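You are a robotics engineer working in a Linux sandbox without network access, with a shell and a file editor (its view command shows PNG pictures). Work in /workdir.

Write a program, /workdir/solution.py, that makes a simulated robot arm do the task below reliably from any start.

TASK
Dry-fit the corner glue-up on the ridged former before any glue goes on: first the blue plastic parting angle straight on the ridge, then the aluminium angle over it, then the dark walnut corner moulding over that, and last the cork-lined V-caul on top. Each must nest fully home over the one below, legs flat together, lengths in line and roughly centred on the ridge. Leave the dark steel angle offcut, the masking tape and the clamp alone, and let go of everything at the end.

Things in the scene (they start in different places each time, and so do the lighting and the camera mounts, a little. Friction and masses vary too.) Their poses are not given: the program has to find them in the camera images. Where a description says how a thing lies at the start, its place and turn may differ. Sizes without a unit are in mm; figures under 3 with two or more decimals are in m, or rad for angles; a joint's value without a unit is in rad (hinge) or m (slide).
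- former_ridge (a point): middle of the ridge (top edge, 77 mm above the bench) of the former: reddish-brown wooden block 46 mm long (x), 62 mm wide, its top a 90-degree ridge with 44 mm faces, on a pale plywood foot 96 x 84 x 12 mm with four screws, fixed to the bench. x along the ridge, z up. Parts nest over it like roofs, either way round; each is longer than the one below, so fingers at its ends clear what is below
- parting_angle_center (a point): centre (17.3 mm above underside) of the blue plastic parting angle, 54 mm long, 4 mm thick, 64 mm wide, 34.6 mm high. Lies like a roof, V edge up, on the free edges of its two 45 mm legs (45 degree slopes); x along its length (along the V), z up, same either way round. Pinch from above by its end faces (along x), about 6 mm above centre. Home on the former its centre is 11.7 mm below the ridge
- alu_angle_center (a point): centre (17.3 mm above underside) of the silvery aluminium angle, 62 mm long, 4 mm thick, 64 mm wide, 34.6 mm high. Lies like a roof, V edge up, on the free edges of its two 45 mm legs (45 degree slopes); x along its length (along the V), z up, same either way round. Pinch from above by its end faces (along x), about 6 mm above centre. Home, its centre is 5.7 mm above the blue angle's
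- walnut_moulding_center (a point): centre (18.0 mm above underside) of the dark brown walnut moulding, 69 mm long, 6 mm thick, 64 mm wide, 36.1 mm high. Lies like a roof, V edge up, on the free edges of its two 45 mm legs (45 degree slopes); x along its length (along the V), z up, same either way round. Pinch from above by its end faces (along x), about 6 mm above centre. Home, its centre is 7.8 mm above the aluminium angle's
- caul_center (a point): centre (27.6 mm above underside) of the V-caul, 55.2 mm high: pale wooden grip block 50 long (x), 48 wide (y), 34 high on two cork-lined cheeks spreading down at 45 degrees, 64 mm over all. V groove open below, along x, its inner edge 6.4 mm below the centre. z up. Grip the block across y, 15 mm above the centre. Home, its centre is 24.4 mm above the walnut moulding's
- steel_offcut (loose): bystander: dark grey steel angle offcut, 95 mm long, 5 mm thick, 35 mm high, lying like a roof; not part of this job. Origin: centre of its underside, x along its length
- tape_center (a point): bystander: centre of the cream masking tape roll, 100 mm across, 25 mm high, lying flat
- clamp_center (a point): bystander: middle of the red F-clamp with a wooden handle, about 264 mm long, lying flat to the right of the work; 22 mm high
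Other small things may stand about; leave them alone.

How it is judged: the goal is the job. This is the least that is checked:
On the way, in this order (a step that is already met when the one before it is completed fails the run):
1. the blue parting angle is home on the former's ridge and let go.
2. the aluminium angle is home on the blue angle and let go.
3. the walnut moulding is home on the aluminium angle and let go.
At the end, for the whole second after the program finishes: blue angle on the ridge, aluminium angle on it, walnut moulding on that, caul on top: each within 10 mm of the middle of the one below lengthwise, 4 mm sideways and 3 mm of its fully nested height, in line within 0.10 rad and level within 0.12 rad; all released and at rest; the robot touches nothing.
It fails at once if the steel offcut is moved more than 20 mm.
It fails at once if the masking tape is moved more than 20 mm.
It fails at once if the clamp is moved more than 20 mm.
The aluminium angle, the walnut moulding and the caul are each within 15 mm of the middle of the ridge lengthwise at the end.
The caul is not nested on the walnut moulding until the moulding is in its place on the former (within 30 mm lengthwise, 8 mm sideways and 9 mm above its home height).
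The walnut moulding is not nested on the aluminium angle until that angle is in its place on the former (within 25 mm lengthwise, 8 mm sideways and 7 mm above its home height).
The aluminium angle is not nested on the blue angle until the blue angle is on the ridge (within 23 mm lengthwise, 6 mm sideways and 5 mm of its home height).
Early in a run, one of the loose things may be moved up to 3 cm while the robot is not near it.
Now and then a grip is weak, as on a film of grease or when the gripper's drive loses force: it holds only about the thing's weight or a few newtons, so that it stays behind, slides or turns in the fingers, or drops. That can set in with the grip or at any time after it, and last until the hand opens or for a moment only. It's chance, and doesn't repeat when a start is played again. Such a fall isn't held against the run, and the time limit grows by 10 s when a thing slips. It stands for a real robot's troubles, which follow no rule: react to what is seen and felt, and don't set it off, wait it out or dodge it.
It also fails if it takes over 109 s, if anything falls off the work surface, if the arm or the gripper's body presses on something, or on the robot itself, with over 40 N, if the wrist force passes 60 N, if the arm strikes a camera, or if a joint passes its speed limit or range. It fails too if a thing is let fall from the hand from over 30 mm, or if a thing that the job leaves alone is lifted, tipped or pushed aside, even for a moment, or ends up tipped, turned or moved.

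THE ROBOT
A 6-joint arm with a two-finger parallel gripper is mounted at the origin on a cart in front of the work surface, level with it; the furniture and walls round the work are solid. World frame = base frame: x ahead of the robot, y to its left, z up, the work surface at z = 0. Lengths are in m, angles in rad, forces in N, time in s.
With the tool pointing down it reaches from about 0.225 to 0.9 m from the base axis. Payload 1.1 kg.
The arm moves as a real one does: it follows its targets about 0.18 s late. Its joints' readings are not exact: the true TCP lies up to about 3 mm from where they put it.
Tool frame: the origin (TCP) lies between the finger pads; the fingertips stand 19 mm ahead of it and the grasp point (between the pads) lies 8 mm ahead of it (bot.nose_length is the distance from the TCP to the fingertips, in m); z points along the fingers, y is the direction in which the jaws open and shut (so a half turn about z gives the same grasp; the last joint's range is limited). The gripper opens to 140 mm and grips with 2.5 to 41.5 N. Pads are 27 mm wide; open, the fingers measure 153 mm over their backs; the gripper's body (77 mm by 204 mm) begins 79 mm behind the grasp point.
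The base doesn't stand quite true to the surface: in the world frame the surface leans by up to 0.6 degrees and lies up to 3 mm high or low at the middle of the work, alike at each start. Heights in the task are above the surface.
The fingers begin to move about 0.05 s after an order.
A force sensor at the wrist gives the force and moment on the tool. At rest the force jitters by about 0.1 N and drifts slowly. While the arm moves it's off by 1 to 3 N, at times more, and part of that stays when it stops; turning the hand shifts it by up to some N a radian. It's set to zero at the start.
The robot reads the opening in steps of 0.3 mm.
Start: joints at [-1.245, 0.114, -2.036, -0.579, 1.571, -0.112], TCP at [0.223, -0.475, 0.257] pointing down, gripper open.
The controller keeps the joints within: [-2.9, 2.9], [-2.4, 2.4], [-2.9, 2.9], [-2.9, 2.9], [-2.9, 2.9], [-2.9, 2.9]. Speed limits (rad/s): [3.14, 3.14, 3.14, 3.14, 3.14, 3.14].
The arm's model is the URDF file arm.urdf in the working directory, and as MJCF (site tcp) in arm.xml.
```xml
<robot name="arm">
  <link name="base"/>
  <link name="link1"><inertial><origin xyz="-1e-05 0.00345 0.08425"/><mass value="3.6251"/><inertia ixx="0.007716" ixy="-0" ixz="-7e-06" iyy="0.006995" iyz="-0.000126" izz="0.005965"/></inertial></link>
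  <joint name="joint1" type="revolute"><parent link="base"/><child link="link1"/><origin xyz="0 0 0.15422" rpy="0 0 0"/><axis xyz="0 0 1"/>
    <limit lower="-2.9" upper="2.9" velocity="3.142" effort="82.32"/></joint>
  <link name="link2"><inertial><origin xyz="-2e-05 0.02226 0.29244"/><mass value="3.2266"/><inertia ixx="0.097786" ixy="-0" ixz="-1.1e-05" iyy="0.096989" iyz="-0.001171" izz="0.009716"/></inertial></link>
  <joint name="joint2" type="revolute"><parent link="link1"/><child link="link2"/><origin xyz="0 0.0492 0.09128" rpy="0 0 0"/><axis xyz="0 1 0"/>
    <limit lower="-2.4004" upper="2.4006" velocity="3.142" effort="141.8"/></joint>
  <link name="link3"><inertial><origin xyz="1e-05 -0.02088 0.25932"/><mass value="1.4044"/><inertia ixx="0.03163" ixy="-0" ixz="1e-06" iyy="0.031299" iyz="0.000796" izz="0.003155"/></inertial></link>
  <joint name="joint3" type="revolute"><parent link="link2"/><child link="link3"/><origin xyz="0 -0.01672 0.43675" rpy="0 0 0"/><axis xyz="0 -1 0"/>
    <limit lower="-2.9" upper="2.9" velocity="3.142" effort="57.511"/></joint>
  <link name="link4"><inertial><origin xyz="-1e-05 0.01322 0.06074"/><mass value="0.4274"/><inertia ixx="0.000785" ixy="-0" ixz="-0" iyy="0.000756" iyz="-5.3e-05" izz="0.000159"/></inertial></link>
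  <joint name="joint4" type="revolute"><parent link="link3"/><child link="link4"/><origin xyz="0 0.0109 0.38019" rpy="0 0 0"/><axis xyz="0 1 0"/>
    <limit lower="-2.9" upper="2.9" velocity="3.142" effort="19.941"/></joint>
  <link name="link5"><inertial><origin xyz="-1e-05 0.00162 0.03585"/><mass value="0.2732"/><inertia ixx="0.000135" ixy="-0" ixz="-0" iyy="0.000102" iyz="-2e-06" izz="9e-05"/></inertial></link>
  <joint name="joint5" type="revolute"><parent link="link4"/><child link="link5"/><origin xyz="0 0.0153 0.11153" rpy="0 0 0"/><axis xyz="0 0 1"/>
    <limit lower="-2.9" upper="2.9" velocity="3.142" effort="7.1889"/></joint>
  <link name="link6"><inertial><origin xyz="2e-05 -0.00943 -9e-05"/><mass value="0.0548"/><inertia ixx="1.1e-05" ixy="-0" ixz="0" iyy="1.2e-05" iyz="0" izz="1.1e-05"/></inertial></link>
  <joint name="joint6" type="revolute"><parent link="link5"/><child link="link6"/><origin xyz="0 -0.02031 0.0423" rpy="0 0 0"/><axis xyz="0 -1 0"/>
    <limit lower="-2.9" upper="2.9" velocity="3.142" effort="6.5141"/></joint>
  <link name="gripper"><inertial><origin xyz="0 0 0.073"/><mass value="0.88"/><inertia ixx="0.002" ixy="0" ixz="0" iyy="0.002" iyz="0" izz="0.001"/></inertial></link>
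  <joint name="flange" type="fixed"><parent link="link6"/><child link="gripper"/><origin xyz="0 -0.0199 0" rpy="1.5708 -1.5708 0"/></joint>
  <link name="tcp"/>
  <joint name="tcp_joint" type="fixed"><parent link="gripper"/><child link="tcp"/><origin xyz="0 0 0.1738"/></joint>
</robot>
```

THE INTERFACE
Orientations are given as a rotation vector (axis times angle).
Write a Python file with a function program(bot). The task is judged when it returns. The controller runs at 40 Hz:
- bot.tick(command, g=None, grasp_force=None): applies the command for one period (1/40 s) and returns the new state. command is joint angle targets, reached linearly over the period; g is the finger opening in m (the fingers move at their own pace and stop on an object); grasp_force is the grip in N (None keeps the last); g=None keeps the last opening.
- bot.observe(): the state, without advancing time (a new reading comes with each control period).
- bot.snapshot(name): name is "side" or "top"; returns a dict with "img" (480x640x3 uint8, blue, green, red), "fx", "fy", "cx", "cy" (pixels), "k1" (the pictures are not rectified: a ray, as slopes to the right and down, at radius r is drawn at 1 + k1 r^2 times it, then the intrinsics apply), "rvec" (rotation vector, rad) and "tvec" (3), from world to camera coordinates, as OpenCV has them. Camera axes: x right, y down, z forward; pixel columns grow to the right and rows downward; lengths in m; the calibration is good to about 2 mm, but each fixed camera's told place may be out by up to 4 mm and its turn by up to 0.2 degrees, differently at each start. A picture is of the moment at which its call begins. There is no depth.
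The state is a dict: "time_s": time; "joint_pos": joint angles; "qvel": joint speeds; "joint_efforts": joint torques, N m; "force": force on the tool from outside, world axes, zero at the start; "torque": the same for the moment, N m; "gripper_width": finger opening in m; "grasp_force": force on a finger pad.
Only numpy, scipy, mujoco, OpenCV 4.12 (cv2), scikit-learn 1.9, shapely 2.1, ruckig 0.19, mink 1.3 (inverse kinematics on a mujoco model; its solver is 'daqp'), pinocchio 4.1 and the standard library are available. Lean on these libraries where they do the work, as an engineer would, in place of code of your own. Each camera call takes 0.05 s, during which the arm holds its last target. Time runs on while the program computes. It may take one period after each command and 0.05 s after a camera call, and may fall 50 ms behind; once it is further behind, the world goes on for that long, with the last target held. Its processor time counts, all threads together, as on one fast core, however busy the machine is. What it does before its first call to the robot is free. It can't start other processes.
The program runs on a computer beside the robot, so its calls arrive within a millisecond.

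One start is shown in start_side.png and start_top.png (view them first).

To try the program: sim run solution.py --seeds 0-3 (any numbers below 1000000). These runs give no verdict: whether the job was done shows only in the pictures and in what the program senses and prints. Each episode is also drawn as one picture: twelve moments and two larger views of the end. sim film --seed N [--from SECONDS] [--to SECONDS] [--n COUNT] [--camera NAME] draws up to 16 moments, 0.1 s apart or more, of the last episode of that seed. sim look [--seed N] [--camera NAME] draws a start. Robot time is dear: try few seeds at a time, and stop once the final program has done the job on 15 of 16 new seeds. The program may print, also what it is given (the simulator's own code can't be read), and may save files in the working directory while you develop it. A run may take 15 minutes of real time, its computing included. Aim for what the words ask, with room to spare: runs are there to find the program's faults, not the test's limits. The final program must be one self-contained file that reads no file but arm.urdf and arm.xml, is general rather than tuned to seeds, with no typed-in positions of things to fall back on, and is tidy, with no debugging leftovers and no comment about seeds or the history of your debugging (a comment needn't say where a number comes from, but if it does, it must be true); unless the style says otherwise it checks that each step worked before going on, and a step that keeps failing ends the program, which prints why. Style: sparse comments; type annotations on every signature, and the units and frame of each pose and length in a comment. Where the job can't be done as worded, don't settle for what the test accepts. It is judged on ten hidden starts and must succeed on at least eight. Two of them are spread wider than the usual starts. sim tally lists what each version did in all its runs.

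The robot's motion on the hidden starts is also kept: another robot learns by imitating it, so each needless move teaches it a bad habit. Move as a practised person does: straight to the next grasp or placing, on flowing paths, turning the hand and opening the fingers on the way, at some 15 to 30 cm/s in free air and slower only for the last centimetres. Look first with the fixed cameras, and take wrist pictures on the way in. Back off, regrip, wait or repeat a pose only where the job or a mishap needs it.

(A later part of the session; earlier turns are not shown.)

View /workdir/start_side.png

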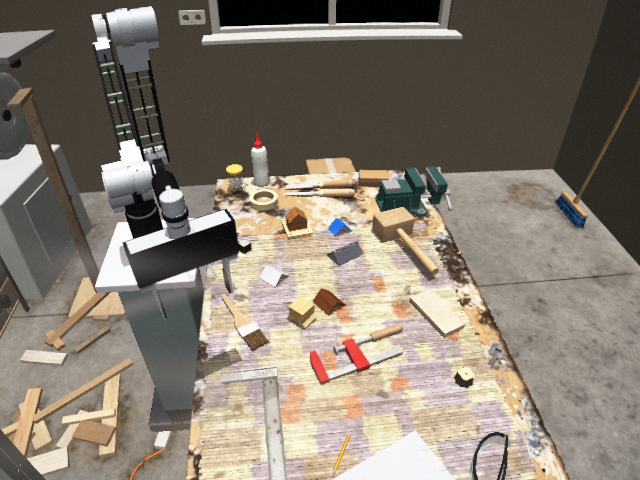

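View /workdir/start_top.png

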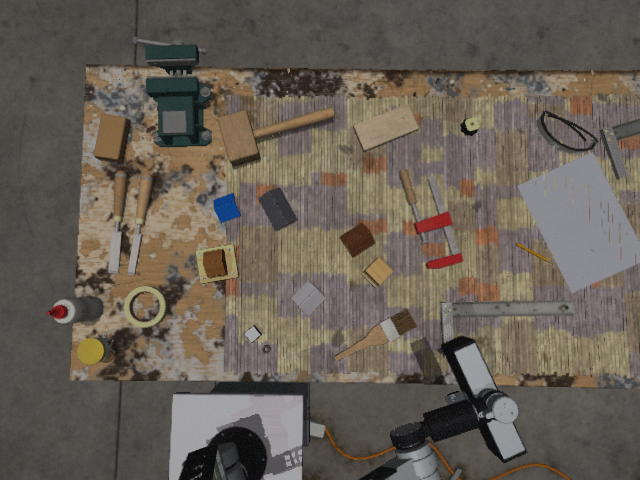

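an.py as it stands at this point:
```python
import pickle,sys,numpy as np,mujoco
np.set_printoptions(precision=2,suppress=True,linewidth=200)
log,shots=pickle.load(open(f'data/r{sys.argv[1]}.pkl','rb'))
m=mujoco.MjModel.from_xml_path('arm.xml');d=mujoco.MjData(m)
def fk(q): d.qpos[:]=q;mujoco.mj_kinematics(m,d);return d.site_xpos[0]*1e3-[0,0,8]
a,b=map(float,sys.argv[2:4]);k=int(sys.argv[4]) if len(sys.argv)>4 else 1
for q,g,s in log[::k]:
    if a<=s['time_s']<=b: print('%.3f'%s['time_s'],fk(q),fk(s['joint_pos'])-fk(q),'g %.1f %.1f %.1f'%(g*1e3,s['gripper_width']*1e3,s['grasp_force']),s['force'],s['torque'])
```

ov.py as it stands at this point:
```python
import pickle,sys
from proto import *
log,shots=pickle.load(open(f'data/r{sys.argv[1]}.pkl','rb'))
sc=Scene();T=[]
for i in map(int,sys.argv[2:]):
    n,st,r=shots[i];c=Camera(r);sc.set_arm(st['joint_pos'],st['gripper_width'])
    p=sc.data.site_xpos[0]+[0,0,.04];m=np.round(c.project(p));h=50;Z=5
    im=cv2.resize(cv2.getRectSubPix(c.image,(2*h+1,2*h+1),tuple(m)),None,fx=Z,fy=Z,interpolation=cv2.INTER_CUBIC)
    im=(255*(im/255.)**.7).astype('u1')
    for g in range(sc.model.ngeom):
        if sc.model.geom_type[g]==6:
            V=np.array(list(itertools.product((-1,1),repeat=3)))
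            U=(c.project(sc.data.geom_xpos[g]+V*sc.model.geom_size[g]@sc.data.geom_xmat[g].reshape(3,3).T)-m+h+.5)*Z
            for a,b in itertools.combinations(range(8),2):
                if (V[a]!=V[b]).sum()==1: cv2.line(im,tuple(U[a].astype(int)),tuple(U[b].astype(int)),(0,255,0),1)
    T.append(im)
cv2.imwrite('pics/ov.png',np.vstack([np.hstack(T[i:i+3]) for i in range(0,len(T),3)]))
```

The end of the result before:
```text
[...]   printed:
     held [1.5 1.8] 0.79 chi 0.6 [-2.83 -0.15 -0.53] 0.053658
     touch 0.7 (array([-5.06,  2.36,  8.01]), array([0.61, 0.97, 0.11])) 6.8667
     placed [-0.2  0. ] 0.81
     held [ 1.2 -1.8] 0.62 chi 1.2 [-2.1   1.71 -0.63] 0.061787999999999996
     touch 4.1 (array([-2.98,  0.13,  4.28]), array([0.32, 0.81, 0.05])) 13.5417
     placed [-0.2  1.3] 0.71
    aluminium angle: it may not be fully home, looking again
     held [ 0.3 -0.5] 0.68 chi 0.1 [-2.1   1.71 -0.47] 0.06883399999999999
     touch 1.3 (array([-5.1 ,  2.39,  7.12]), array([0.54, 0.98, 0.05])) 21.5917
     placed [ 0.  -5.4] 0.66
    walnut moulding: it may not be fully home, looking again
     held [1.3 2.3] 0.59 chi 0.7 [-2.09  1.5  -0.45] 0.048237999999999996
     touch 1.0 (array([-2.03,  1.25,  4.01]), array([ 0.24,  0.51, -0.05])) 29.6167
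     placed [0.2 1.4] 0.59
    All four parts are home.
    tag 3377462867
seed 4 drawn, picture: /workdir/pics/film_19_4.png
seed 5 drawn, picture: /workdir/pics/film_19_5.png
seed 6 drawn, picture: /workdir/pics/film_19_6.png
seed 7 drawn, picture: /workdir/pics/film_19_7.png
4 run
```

```bash
cd /workdir; python an.py 555796904 25.2 26.4 1 | cut -c1-110; echo; python an.py 555796904 6.3 7.9 1;echo;  python an.py 4106601365 17.4 18.3 2; echo; python an.py 4106601365 14 16 2; python ov.py 555796904 3 4 8 9 11 12 14 14 14
```

View /workdir/pics/ov.png

```text
25.217 [629.26  67.71  57.03] [ 0.83  0.17 31.57] g 69.6 69.6 0.0 [7.32 1.22 0.68] [ 0.03 -0.21  0.08]
25.242 [629.26  67.71  53.71] [ 0.78  0.23 29.96] g 69.6 69.6 0.0 [6.91 1.03 0.07] [ 0.03 -0.2   0.08]
25.267 [629.26  67.71  50.77] [ 0.72  0.27 28.09] g 69.6 69.6 0.0 [ 7.37  1.29 -0.74] [ 0.03 -0.2   0.08]
25.292 [629.26  67.71  48.21] [ 0.63  0.29 25.99] g 69.6 69.6 0.0 [ 7.17  1.   -0.05] [ 0.04 -0.2   0.07]
25.317 [629.26  67.71  46.01] [ 0.52  0.3  23.72] g 69.6 69.6 0.0 [ 6.59  0.46 -0.84] [ 0.02 -0.19  0.08]
25.342 [629.26  67.71  44.2 ] [ 0.41  0.29 21.35] g 69.6 69.6 0.0 [ 7.05  0.68 -1.15] [ 0.04 -0.22  0.07]
25.367 [629.26  67.71  42.75] [ 0.29  0.29 18.9 ] g 69.6 69.6 0.0 [ 6.95  0.39 -0.46] [ 0.03 -0.21  0.08]
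25.392 [629.26  67.71  41.69] [ 0.19  0.29 16.41] g 69.6 69.6 0.0 [ 6.68  1.05 -0.68] [ 0.04 -0.21  0.08]
25.417 [629.26  67.71  41.  ] [ 0.11  0.29 13.9 ] g 69.6 69.6 0.0 [ 6.89  1.01 -0.97] [ 0.04 -0.22  0.09]
25.442 [629.26  67.71  40.65] [ 0.06  0.29 11.42] g 69.6 69.6 0.0 [ 6.77  0.78 -1.03] [ 0.03 -0.23  0.08]
25.467 [629.26  67.71  40.53] [0.01 0.29 9.09] g 69.6 69.6 0.0 [ 6.31  0.26 -0.98] [ 0.02 -0.2   0.07]
25.492 [629.26  67.71  40.52] [-0.03  0.29  7.02] g 69.6 69.6 0.0 [ 6.4   0.38 -0.62] [ 0.03 -0.21  0.08]
25.517 [629.26  67.71  40.52] [-0.07  0.28  5.31] g 69.6 69.6 0.0 [ 6.84  0.   -0.96] [ 0.05 -0.2   0.09]
25.542 [629.26  67.71  40.52] [-0.09  0.29  3.98] g 69.6 69.6 0.0 [ 6.83  0.2  -0.53] [ 0.04 -0.21  0.07]
25.567 [629.26  67.71  40.52] [-0.08  0.29  2.99] g 69.6 69.6 0.0 [ 6.95  0.24 -0.41] [ 0.04 -0.22  0.09]
25.592 [629.26  67.71  40.52] [-0.03  0.29  2.3 ] g 69.6 69.6 0.0 [ 6.92  0.82 -0.4 ] [ 0.04 -0.21  0.07]
25.617 [629.26  67.71  40.52] [0.04 0.29 1.86] g 33.0 69.6 0.0 [ 6.72  0.65 -0.45] [ 0.04 -0.21  0.07]
25.642 [629.26  67.71  40.52] [0.15 0.29 1.61] g 33.0 69.6 0.0 [ 6.98  0.7  -0.32] [ 0.03 -0.21  0.07]
25.667 [629.26  67.71  40.52] [0.25 0.29 1.48] g 33.0 68.0 0.0 [ 7.09  0.55 -0.05] [ 0.04 -0.23  0.07]
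25.692 [629.26  67.71  40.52] [0.35 0.29 1.43] g 33.0 64.8 0.0 [7.05 0.59 0.05] [ 0.03 -0.21  0.08]
25.717 [629.26  67.71  40.52] [0.43 0.29 1.4 ] g 33.0 60.7 0.0 [6.98 0.67 0.01] [ 0.04 -0.22  0.08]
25.742 [629.26  67.71  40.52] [0.48 0.3  1.38] g 33.0 56.1 0.0 [6.92 0.52 0.08] [ 0.03 -0.23  0.07]
25.767 [629.26  67.71  40.52] [0.58 0.23 1.39] g 33.0 51.2 0.6 [ 7.72 -0.74  1.32] [-0.18 -0.49  0.06]
25.792 [629.26  67.71  40.52] [0.57 0.3  1.37] g 33.0 49.3 19.6 [6.14 0.53 1.  ] [ 0.   -0.09  0.1 ]
25.817 [629.26  67.71  40.52] [0.56 0.27 1.35] g 33.0 49.3 19.5 [6.31 0.55 1.25] [ 0.09 -0.08  0.09]
25.842 [629.26  67.71  40.52] [0.57 0.29 1.32] g 33.0 49.3 19.5 [6.28 0.63 1.52] [ 0.06 -0.09  0.1 ]
25.867 [629.26  67.71  40.52] [0.59 0.28 1.3 ] g 33.0 49.3 19.5 [6.21 0.76 1.93] [ 0.08 -0.02  0.08]
25.892 [629.26  67.71  40.52] [0.6  0.29 1.28] g 33.0 49.3 19.5 [6.15 0.7  2.52] [0.09 0.02 0.09]
25.917 [629.26  67.71  40.54] [0.61 0.29 1.24] g 33.0 49.3 19.5 [5.86 0.84 2.89] [0.1  0.05 0.11]
25.942 [629.26  67.71  40.68] [0.62 0.29 1.07] g 33.0 49.3 19.5 [5.97 0.86 3.34] [0.09 0.07 0.09]
25.967 [629.26  67.71  41.08] [0.63 0.29 0.65] g 33.0 49.3 19.5 [5.72 0.85 3.48] [0.1  0.12 0.08]
25.992 [629.26  67.71  41.85] [ 0.64  0.29 -0.14] g 33.0 49.3 19.5 [5.34 0.79 3.81] [0.11 0.14 0.08]
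26.017 [629.26  67.71  43.12] [ 0.63  0.29 -1.42] g 33.0 49.3 19.5 [5.51 0.92 3.66] [0.1  0.12 0.09]
26.042 [629.26  67.71  45.  ] [ 0.63  0.29 -3.29] g 33.0 49.3 19.5 [5.69 0.82 3.85] [0.11 0.13 0.1 ]
26.067 [629.26  67.71  47.5 ] [ 0.63  0.29 -5.79] g 33.0 49.3 19.5 [5.7  0.97 3.51] [0.1  0.12 0.09]
26.092 [629.26  67.71  50.62] [ 0.6   0.28 -8.87] g 33.0 49.3 19.5 [6.52 0.77 2.11] [ 0.08 -0.07  0.1 ]
26.117 [629.26  67.71  54.37] [  0.42   0.26 -12.48] g 33.0 49.3 19.5 [7.52 0.72 0.08] [ 0.04 -0.36  0.06]
26.142 [629.26  67.71  58.75] [ -0.09   0.27 -16.6 ] g 33.0 49.3 19.5 [ 7.28  1.15 -1.56] [ 0.04 -0.25  0.08]
26.167 [629.26  67.71  63.74] [ -0.78   0.24 -21.03] g 33.0 49.3 19.5 [ 7.08  0.72 -2.17] [ 0.03 -0.21  0.06]
26.192 [629.26  67.71  69.33] [ -1.39   0.24 -25.47] g 33.0 49.3 19.5 [ 6.73  0.51 -2.92] [ 0.04 -0.19  0.08]
26.217 [629.26  67.71  75.4 ] [ -1.81   0.23 -29.63] g 33.0 49.3 19.5 [ 6.14  0.74 -2.8 ] [ 0.03 -0.2   0.08]
26.242 [629.26  67.71  81.81] [ -2.12   0.23 -33.41] g 33.0 49.3 19.5 [ 6.77  0.77 -2.32] [ 0.03 -0.23  0.08]
26.267 [629.26  67.71  88.45] [ -2.44   0.23 -36.79] g 33.0 49.3 19.5 [ 6.5   0.31 -2.76] [ 0.04 -0.17  0.09]
26.292 [629.26  67.71  95.19] [ -2.65   0.22 -39.6 ] g 33.0 49.3 19.5 [ 6.17  0.66 -2.88] [ 0.04 -0.2   0.09]
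26.317 [629.26  67.71 101.94] [ -2.73   0.22 -41.8 ] g 33.0 49.3 19.5 [ 5.82  0.52 -2.55] [ 0.04 -0.2   0.08]
26.342 [629.26  67.71 108.69] [ -2.68   0.22 -43.45] g 33.0 49.3 19.5 [ 5.84  0.86 -3.05] [ 0.03 -0.22  0.08]
26.367 [629.26  67.69 115.42] [ -2.53   0.24 -44.59] g 33.0 49.3 19.5 [ 5.92  1.13 -2.6 ] [ 0.04 -0.22  0.09]
26.392 [629.24  67.55 122.02] [ -2.31   0.39 -45.22] g 33.0 49.3 19.5 [ 6.03  0.56 -2.21] [ 0.04 -0.21  0.08]

6.317 [ 589.48 -351.86  100.15] [-0.58  2.62 13.17] g 39.0 53.7 20.0 [ 1.73 -1.82  0.03] [-0.06 -0.06  0.02]
6.342 [ 589.48 -351.86   99.03] [-0.4   2.23 12.24] g 39.0 53.7 20.0 [ 1.8  -1.49 -0.6 ] [-0.05 -0.05  0.02]
6.367 [ 589.48 -351.86   98.29] [-0.18  1.87 10.98] g 39.0 53.7 20.0 [ 1.7  -1.35 -0.19] [-0.04 -0.07  0.02]
6.392 [ 589.48 -351.86   97.9 ] [0.02 1.56 9.41] g 39.0 53.7 20.0 [ 2.44 -1.76 -0.37] [-0.05 -0.08  0.02]
6.417 [ 589.48 -351.86   97.76] [0.14 1.33 7.67] g 39.0 53.7 20.0 [ 2.65 -1.68 -0.51] [-0.07 -0.09  0.02]
6.442 [ 589.48 -351.86   97.74] [0.17 1.19 5.91] g 39.0 53.7 20.0 [ 2.15 -1.37 -0.88] [-0.04 -0.09  0.02]
6.467 [ 589.48 -351.86   97.74] [0.12 1.12 4.31] g 39.0 53.7 20.0 [ 1.95 -1.72 -1.16] [-0.03 -0.08  0.01]
6.492 [ 589.48 -351.86   97.74] [0.04 1.07 2.98] g 39.0 53.7 20.0 [ 2.3  -1.3  -0.69] [-0.05 -0.06  0.02]
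6.517 [ 589.48 -351.86   97.74] [-0.03  1.02  1.94] g 39.0 53.7 20.0 [ 2.22 -1.19 -0.58] [-0.04 -0.07  0.02]
6.542 [ 589.48 -351.86   97.74] [-0.08  0.96  1.19] g 39.0 53.7 20.0 [ 2.37 -1.3  -0.6 ] [-0.03 -0.06  0.04]
6.617 [ 589.49 -351.84   97.7 ] [0.01 0.64 0.41] g 39.0 53.7 20.0 [ 2.09 -1.32 -0.24] [-0.05 -0.07  0.02]
6.642 [ 589.55 -351.7    97.41] [0.02 0.38 0.69] g 39.0 53.7 20.0 [ 2.18 -1.5  -0.19] [-0.04 -0.07  0.02]
6.667 [ 589.69 -351.34   96.77] [-0.08 -0.08  1.37] g 39.0 53.7 20.0 [ 2.26 -1.54 -0.22] [-0.04 -0.07  0.02]
6.692 [ 589.91 -350.78   95.94] [-0.25 -0.73  2.25] g 39.0 53.7 20.0 [ 2.35 -1.54 -0.24] [-0.05 -0.08  0.01]
6.717 [ 590.16 -350.13   95.06] [-0.45 -1.45  3.16] g 39.0 53.7 20.0 [ 2.15 -1.63 -0.4 ] [-0.04 -0.06  0.02]
6.742 [ 590.41 -349.5    94.19] [-0.6  -2.12  4.02] g 39.0 53.7 20.0 [ 2.25 -1.29  0.02] [-0.04 -0.08  0.02]
6.767 [ 590.6  -349.02   93.31] [-0.72 -2.67  4.77] g 39.0 53.7 20.0 [ 2.36 -1.51  0.01] [-0.05 -0.07  0.02]
6.792 [ 590.69 -348.77   92.44] [-0.76 -2.94  5.36] g 39.0 53.7 20.0 [ 2.1  -1.46 -0.15] [-0.04 -0.07  0.01]
6.817 [ 590.72 -348.71   91.56] [-0.8  -3.    5.78] g 39.0 53.7 20.0 [ 2.27 -1.34 -0.31] [-0.05 -0.07  0.01]
6.842 [ 590.72 -348.7    90.69] [-0.8  -2.88  6.03] g 39.0 53.7 20.0 [ 2.46 -1.35 -0.13] [-0.05 -0.07  0.02]
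6.867 [ 590.72 -348.7    89.81] [-0.79 -2.65  6.14] g 39.0 53.7 20.0 [ 2.23 -1.61 -0.35] [-0.05 -0.08  0.02]
6.892 [ 590.72 -348.7    88.94] [-0.77 -2.35  6.15] g 39.0 53.7 20.0 [ 2.34 -1.27  0.01] [-0.04 -0.08  0.01]
6.917 [ 590.72 -348.7    88.06] [-0.75 -2.04  6.1 ] g 39.0 53.7 20.0 [ 2.19 -1.21  0.05] [-0.01 -0.06  0.02]
6.942 [ 590.72 -348.7    87.19] [-0.72 -1.74  6.02] g 39.0 53.7 20.0 [ 2.3  -1.04  0.18] [-0.04 -0.06  0.01]
6.967 [ 590.72 -348.7    86.31] [-0.68 -1.48  5.92] g 39.0 53.7 20.0 [ 2.53 -1.51 -0.42] [-0.03 -0.07  0.02]
6.992 [ 590.72 -348.7    85.44] [-0.63 -1.25  5.84] g 39.0 53.7 20.0 [ 2.7  -1.34 -0.21] [-0.05 -0.08  0.02]
7.017 [ 590.72 -348.7    84.56] [-0.59 -1.06  5.76] g 39.0 53.7 20.0 [ 2.31 -1.21 -0.1 ] [-0.03 -0.05  0.01]
7.042 [ 590.72 -348.7    83.69] [-0.54 -0.9   5.7 ] g 39.0 53.7 20.0 [ 2.08 -1.33 -0.12] [-0.04 -0.06  0.01]
7.067 [ 590.72 -348.7    82.81] [-0.49 -0.77  5.65] g 39.0 53.7 20.0 [ 1.95 -1.64 -0.12] [-0.04 -0.07  0.02]
7.092 [ 590.72 -348.7    81.94] [-0.43 -0.66  5.63] g 39.0 53.7 20.0 [ 2.08 -1.61 -0.37] [-0.05 -0.07  0.02]
7.117 [ 590.72 -348.7    81.06] [-0.38 -0.57  5.62] g 39.0 53.7 20.0 [ 2.28 -1.48 -0.62] [-0.04 -0.09  0.02]
7.142 [ 590.72 -348.7    80.19] [-0.34 -0.49  5.61] g 39.0 53.7 20.0 [ 2.44 -1.43 -0.42] [-0.04 -0.08  0.03]
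7.167 [ 590.72 -348.7    79.31] [-0.29 -0.43  5.62] g 39.0 53.7 20.0 [ 2.22 -1.47 -0.34] [-0.04 -0.07  0.02]
7.192 [ 590.72 -348.7    78.47] [-0.25 -0.37  5.59] g 39.0 53.7 20.0 [ 2.25 -1.57 -0.29] [-0.04 -0.07  0.  ]
7.217 [ 590.72 -348.7    77.77] [-0.21 -0.32  5.43] g 39.0 53.7 20.0 [ 2.19 -1.62 -0.27] [-0.02 -0.06  0.02]
7.242 [ 590.72 -348.7    77.29] [-0.18 -0.27  5.04] g 39.0 53.7 20.0 [ 2.07 -1.38 -0.15] [-0.04 -0.08  0.01]
7.267 [ 590.72 -348.7    76.96] [-0.15 -0.23  4.51] g 39.0 53.7 20.0 [ 2.18 -1.27 -0.01] [-0.04 -0.08  0.03]
7.292 [ 590.72 -348.7    76.66] [-0.14 -0.18  3.96] g 39.0 53.7 20.0 [ 2.67 -1.46 -0.11] [-0.04 -0.09  0.02]
7.317 [ 590.72 -348.7    76.36] [-0.14 -0.14  3.45] g 39.0 53.7 20.0 [ 2.43 -1.47  0.05] [-0.05 -0.07  0.03]
7.342 [ 590.72 -348.7    76.06] [-0.16 -0.09  3.  ] g 39.0 53.7 20.0 [ 2.34 -1.06 -0.23] [-0.05 -0.06  0.01]
7.367 [ 590.72 -348.7    75.76] [ 0.   -0.17  2.83] g 39.0 53.7 20.0 [ 3.31 -1.78  1.24] [-0.17 -0.24  0.04]
7.392 [ 590.72 -348.7    75.46] [ 0.24 -0.31  2.87] g 39.0 53.7 20.0 [ 3.23 -1.98  1.75] [-0.18 -0.26  0.04]
7.417 [ 590.72 -348.7    75.16] [ 0.43 -0.41  2.97] g 39.0 53.7 20.0 [ 2.61 -1.57  2.62] [-0.11 -0.12  0.05]
7.442 [ 590.72 -348.7    77.83] [ 0.55 -0.47  0.15] g 39.0 53.7 20.0 [ 1.47 -1.16  4.89] [0.06 0.13 0.09]
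7.467 [ 590.72 -348.7    77.83] [ 0.63 -0.51  0.06] g 39.0 53.7 20.0 [ 0.87 -0.57  6.42] [0.18 0.36 0.12]
7.492 [ 590.72 -348.7    77.83] [ 0.66 -0.52  0.02] g 69.7 53.7 20.0 [ 0.47 -0.68  6.71] [0.21 0.42 0.1 ]
7.517 [ 590.72 -348.7    77.83] [ 0.66 -0.52  0.03] g 69.7 53.7 20.0 [ 0.11 -0.74  6.62] [0.21 0.42 0.13]
7.542 [ 590.72 -348.7    77.83] [ 0.52 -0.39 -0.27] g 69.7 55.3 0.0 [ 2.4  -1.51 -0.18] [-0.05 -0.09  0.02]
7.567 [ 590.72 -348.7    77.83] [ 0.32 -0.25 -0.47] g 69.7 58.5 0.0 [ 2.12 -1.36 -0.  ] [-0.05 -0.06  0.03]
7.592 [ 590.72 -348.7    77.83] [ 0.23 -0.18 -0.53] g 69.7 62.6 0.0 [ 1.85 -1.52  0.22] [-0.04 -0.08  0.01]
7.617 [ 590.72 -348.7    77.83] [ 0.13 -0.13 -0.64] g 69.7 65.3 0.0 [ 1.94 -1.44 -0.24] [-0.04 -0.05  0.03]
7.642 [ 590.72 -348.7    77.83] [ 0.09 -0.08 -0.66] g 69.7 67.2 0.0 [ 2.07 -1.12  0.16] [-0.04 -0.06  0.02]
7.667 [ 590.72 -348.7    77.83] [ 0.01 -0.04 -0.74] g 69.7 68.3 0.0 [ 2.12 -1.32 -0.32] [-0.04 -0.07  0.02]
7.692 [ 590.72 -348.7    77.83] [-0.03 -0.   -0.78] g 69.7 68.8 0.0 [ 2.25 -1.46 -0.07] [-0.03 -0.09  0.03]
7.717 [ 590.72 -348.7    77.83] [-0.07  0.02 -0.8 ] g 69.7 69.1 0.0 [ 2.02 -1.41 -0.05] [-0.03 -0.07  0.01]
7.792 [ 590.72 -348.7    77.85] [-0.15  0.08 -0.9 ] g 69.7 69.6 0.0 [ 2.44 -1.27 -0.11] [-0.04 -0.08  0.03]
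7.817 [ 590.72 -348.7    77.99] [-0.17  0.1  -1.06] g 69.7 69.6 0.0 [ 2.5  -1.37 -0.07] [-0.04 -0.08  0.03]
7.842 [ 590.72 -348.7    78.39] [-0.19  0.1  -1.47] g 69.7 69.6 0.0 [ 2.4  -1.32 -0.19] [-0.04 -0.08  0.  ]
7.867 [ 590.72 -348.7    79.16] [-0.2   0.12 -2.25] g 69.7 69.6 0.0 [ 2.56 -1.43 -0.24] [-0.04 -0.08  0.02]
7.892 [ 590.72 -348.7    80.43] [-0.23  0.14 -3.5 ] g 69.7 69.6 0.0 [ 2.44 -1.19 -0.47] [-0.03 -0.09  0.01]

17.425 [452.69  42.63  86.29] [-0.13 -0.02  2.62] g 54.0 68.8 5.5 [-1.91 -2.06 -0.35] [-0.12  0.11  0.1 ]
17.475 [452.69  42.63  85.69] [-0.16 -0.02  2.18] g 54.0 68.8 5.5 [-1.8  -1.94 -0.73] [-0.11  0.1   0.09]
17.525 [452.69  42.63  85.09] [-0.11 -0.02  2.03] g 54.0 68.8 5.5 [-1.75 -2.19 -0.32] [-0.13  0.09  0.1 ]
17.575 [452.69  42.63  84.49] [-0.02 -0.03  2.03] g 54.0 68.8 5.5 [-1.87 -2.25 -0.35] [-0.12  0.09  0.09]
17.625 [452.69  42.63  83.89] [ 0.04 -0.03  2.07] g 54.0 68.8 5.5 [-1.83 -2.1  -0.55] [-0.11  0.1   0.09]
17.675 [452.69  42.63  83.29] [ 0.08 -0.03  2.12] g 54.0 68.8 5.5 [-2.37 -1.95 -0.19] [-0.11  0.18  0.09]
17.725 [452.69  42.63  82.69] [ 0.08 -0.03  2.15] g 54.0 68.8 5.5 [-2.1  -2.03  0.29] [-0.12  0.18  0.09]
17.775 [452.69  42.63  82.09] [ 0.08 -0.02  2.15] g 54.0 68.8 5.5 [-2.1 -1.8 -0.1] [-0.11  0.18  0.09]
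17.825 [452.69  42.63  81.5 ] [ 0.1  -0.03  2.14] g 54.0 68.8 5.5 [-2.39 -1.95 -0.  ] [-0.14  0.16  0.09]
17.875 [452.69  42.63  81.26] [ 0.17 -0.04  1.8 ] g 54.0 68.8 5.5 [-1.76 -2.39  0.26] [-0.16  0.11  0.1 ]
17.925 [452.69  42.63  81.26] [ 0.25 -0.04  1.25] g 54.0 68.8 5.5 [-1.48 -2.37  0.34] [-0.17  0.11  0.09]
17.975 [452.69  42.63  81.26] [ 0.23 -0.04  0.76] g 54.0 68.8 5.5 [-1.44 -2.11  0.37] [-0.14  0.1   0.09]
18.025 [452.69  42.63  81.26] [ 0.18 -0.03  0.42] g 54.0 68.8 5.5 [-1.39 -1.89  0.52] [-0.16  0.08  0.1 ]
18.075 [452.69  42.63  81.26] [ 0.16 -0.02  0.25] g 54.0 68.8 5.5 [-1.5  -2.21  0.24] [-0.16  0.08  0.1 ]
18.125 [452.69  42.63  81.22] [ 0.15 -0.02  0.23] g 54.0 68.8 5.5 [-1.57 -2.22  0.4 ] [-0.14  0.09  0.11]
18.175 [452.69  42.63  81.22] [ 0.15 -0.02  0.21] g 85.1 68.8 5.5 [-1.75 -2.07  0.44] [-0.14  0.11  0.11]
18.225 [452.69  42.63  81.22] [0.1  0.   0.16] g 85.1 70.5 0.0 [-1.79 -2.19 -0.02] [-0.13  0.11  0.1 ]
18.275 [452.69  42.63  81.22] [-0.01  0.01  0.06] g 85.1 77.8 0.0 [-1.86 -2.   -0.03] [-0.13  0.1   0.11]

14.025 [618.76  48.74  47.92] [-0.16 -1.63 33.97] g 87.3 87.3 0.0 [-1.49 -4.72 -0.27] [-0.29  0.1   0.21]
14.075 [618.76  48.74  39.89] [ 0.85 -1.62 32.5 ] g 87.3 87.3 0.0 [-1.95 -4.55 -0.23] [-0.28  0.09  0.19]
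14.125 [618.76  48.74  33.37] [ 1.22 -1.61 29.43] g 87.3 87.3 0.0 [-2.3  -4.12  0.31] [-0.27  0.09  0.21]
14.175 [618.76  48.74  28.34] [ 1.18 -1.61 25.24] g 87.3 87.3 0.0 [-1.93 -3.78 -0.04] [-0.26  0.1   0.2 ]
14.225 [618.76  48.74  24.82] [ 1.   -1.61 20.47] g 87.3 87.3 0.0 [-1.63 -3.93 -0.26] [-0.26  0.1   0.2 ]
14.275 [618.76  48.74  22.79] [ 0.82 -1.6  15.47] g 87.3 87.3 0.0 [-1.15 -4.75 -0.78] [-0.27  0.08  0.21]
14.325 [618.76  48.74  22.14] [ 0.68 -1.51 10.53] g 87.3 87.3 0.0 [-1.32 -4.77 -0.28] [-0.28  0.1   0.21]
14.375 [618.76  48.74  22.11] [ 0.5  -1.31  6.42] g 87.3 87.3 0.0 [-1.32 -4.85 -0.82] [-0.26  0.1   0.19]
14.425 [618.76  48.74  22.11] [ 0.35 -1.06  3.72] g 87.3 87.3 0.0 [-1.14 -4.79 -0.28] [-0.28  0.1   0.2 ]
14.475 [618.76  48.74  22.11] [ 0.34 -0.82  2.31] g 54.0 87.3 0.0 [-1.6  -4.9  -0.33] [-0.27  0.1   0.21]
14.525 [618.76  48.74  22.11] [ 0.46 -0.6   1.74] g 54.0 85.6 0.0 [-1.64 -4.68  0.11] [-0.28  0.11  0.21]
14.575 [618.76  48.74  22.11] [ 0.59 -0.39  1.56] g 54.0 78.3 0.3 [-1.9  -4.02  0.36] [-0.11  0.19  0.2 ]
14.625 [618.76  48.74  22.11] [ 0.66 -0.27  1.48] g 54.0 69.4 21.2 [-1.64 -5.66  0.81] [-0.38  0.12  0.2 ]
14.675 [618.76  48.74  22.11] [ 0.71 -0.18  1.43] g 54.0 69.1 19.9 [-1.9  -4.9   0.72] [-0.29  0.14  0.21]
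14.725 [618.76  48.74  22.13] [ 0.74 -0.14  1.34] g 54.0 69.1 19.9 [-2.04 -4.84  1.5 ] [-0.31  0.17  0.2 ]
14.775 [618.76  48.74  22.67] [ 0.77 -0.11  0.75] g 54.0 69.1 19.9 [-2.25 -5.01  2.08] [-0.3   0.21  0.2 ]
14.825 [618.76  48.74  24.71] [ 0.72 -0.08 -1.41] g 54.0 68.8 11.2 [-1.76 -5.    0.64] [-0.35  0.05  0.21]
14.875 [618.76  48.74  29.09] [ 0.64 -0.05 -5.84] g 54.0 68.8 6.0 [-1.36 -4.56  0.66] [-0.29  0.05  0.19]
14.925 [618.76  48.74  35.96] [  0.26  -0.03 -12.61] g 54.0 68.8 5.5 [-1.29 -5.06 -0.29] [-0.29  0.06  0.21]
14.975 [618.76  48.74  45.34] [ -0.73  -0.01 -20.86] g 54.0 68.8 5.5 [-1.4  -4.71 -1.03] [-0.28  0.09  0.22]
15.025 [618.76  48.74  56.99] [ -1.39  -0.   -29.02] g 54.0 68.8 5.5 [-1.37 -4.17 -1.31] [-0.27  0.11  0.2 ]
15.075 [618.76  48.74  70.04] [ -1.67   0.   -35.84] g 54.0 68.8 5.5 [-1.31 -4.   -1.25] [-0.29  0.07  0.21]
15.125 [618.76  48.74  83.52] [ -2.01   0.01 -40.83] g 54.0 68.8 5.5 [-1.68 -4.7  -1.46] [-0.28  0.08  0.21]
15.175 [618.76  48.74  96.6 ] [ -2.02   0.01 -43.36] g 54.0 68.8 5.5 [-2.15 -4.75 -0.89] [-0.25  0.09  0.2 ]
15.225 [618.74  48.74 108.31] [ -1.67   0.01 -42.94] g 54.0 68.8 5.5 [-2.51 -4.92 -0.57] [-0.27  0.09  0.21]
15.275 [618.2   48.72 117.76] [ -0.65   0.02 -39.48] g 54.0 68.8 5.5 [-2.02 -5.53 -1.01] [-0.28  0.08  0.21]
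15.325 [616.16  48.64 124.7 ] [  1.87   0.09 -33.64] g 54.0 68.8 5.5 [-1.11 -4.95 -0.85] [-0.29  0.06  0.21]
15.375 [611.79  48.48 129.15] [  6.4    0.25 -26.33] g 54.0 68.8 5.5 [-0.96 -4.33 -0.24] [-0.28  0.07  0.2 ]
15.425 [604.92  48.23 131.25] [ 12.59   0.51 -18.45] g 54.0 68.8 5.5 [-0.46 -4.52  0.4 ] [-0.28  0.05  0.21]
15.475 [595.55  47.89 131.82] [ 20.21   0.87 -10.99] g 54.0 68.8 5.5 [-1.71 -4.46  0.53] [-0.28  0.04  0.2 ]
15.525 [583.9   47.46 131.84] [28.2   1.36 -5.27] g 54.0 68.8 5.5 [-1.12 -3.85 -0.15] [-0.26  0.01  0.2 ]
15.575 [570.86  46.98 131.84] [34.78  1.94 -2.09] g 54.0 68.8 5.5 [-1.04 -4.28 -0.02] [-0.26 -0.01  0.19]
15.625 [557.38  46.49 131.84] [39.03  2.47 -0.91] g 54.0 68.8 5.5 [-1.17 -4.81 -0.7 ] [-0.25  0.05  0.22]
15.675 [543.89  46.   131.84] [41.68  2.76 -0.43] g 54.0 68.8 5.5 [-1.16 -5.32 -0.45] [-0.23  0.08  0.2 ]
15.725 [530.39  45.5  131.84] [43.11  2.89 -0.24] g 54.0 68.8 5.5 [-1.4  -4.05 -1.07] [-0.23  0.08  0.18]
15.775 [516.9   45.01 131.84] [43.84  2.94 -0.11] g 54.0 68.8 5.5 [-1.05 -4.03 -1.14] [-0.23  0.07  0.17]
15.825 [503.42  44.51 131.84] [44.23  2.95  0.01] g 54.0 68.8 5.5 [-1.4  -4.26 -0.59] [-0.19  0.11  0.15]
15.875 [490.34  44.04 131.84] [44.04  2.92  0.13] g 54.0 68.8 5.5 [-1.54 -3.82 -0.93] [-0.19  0.11  0.15]
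15.925 [478.62  43.61 131.84] [42.42  2.83  0.21] g 54.0 68.8 5.5 [-2.91 -3.14 -0.41] [-0.19  0.09  0.15]
15.975 [469.15  43.26 131.84] [38.67  2.67  0.26] g 54.0 68.8 5.5 [-3.03 -3.53 -0.12] [-0.16  0.14  0.13]
```

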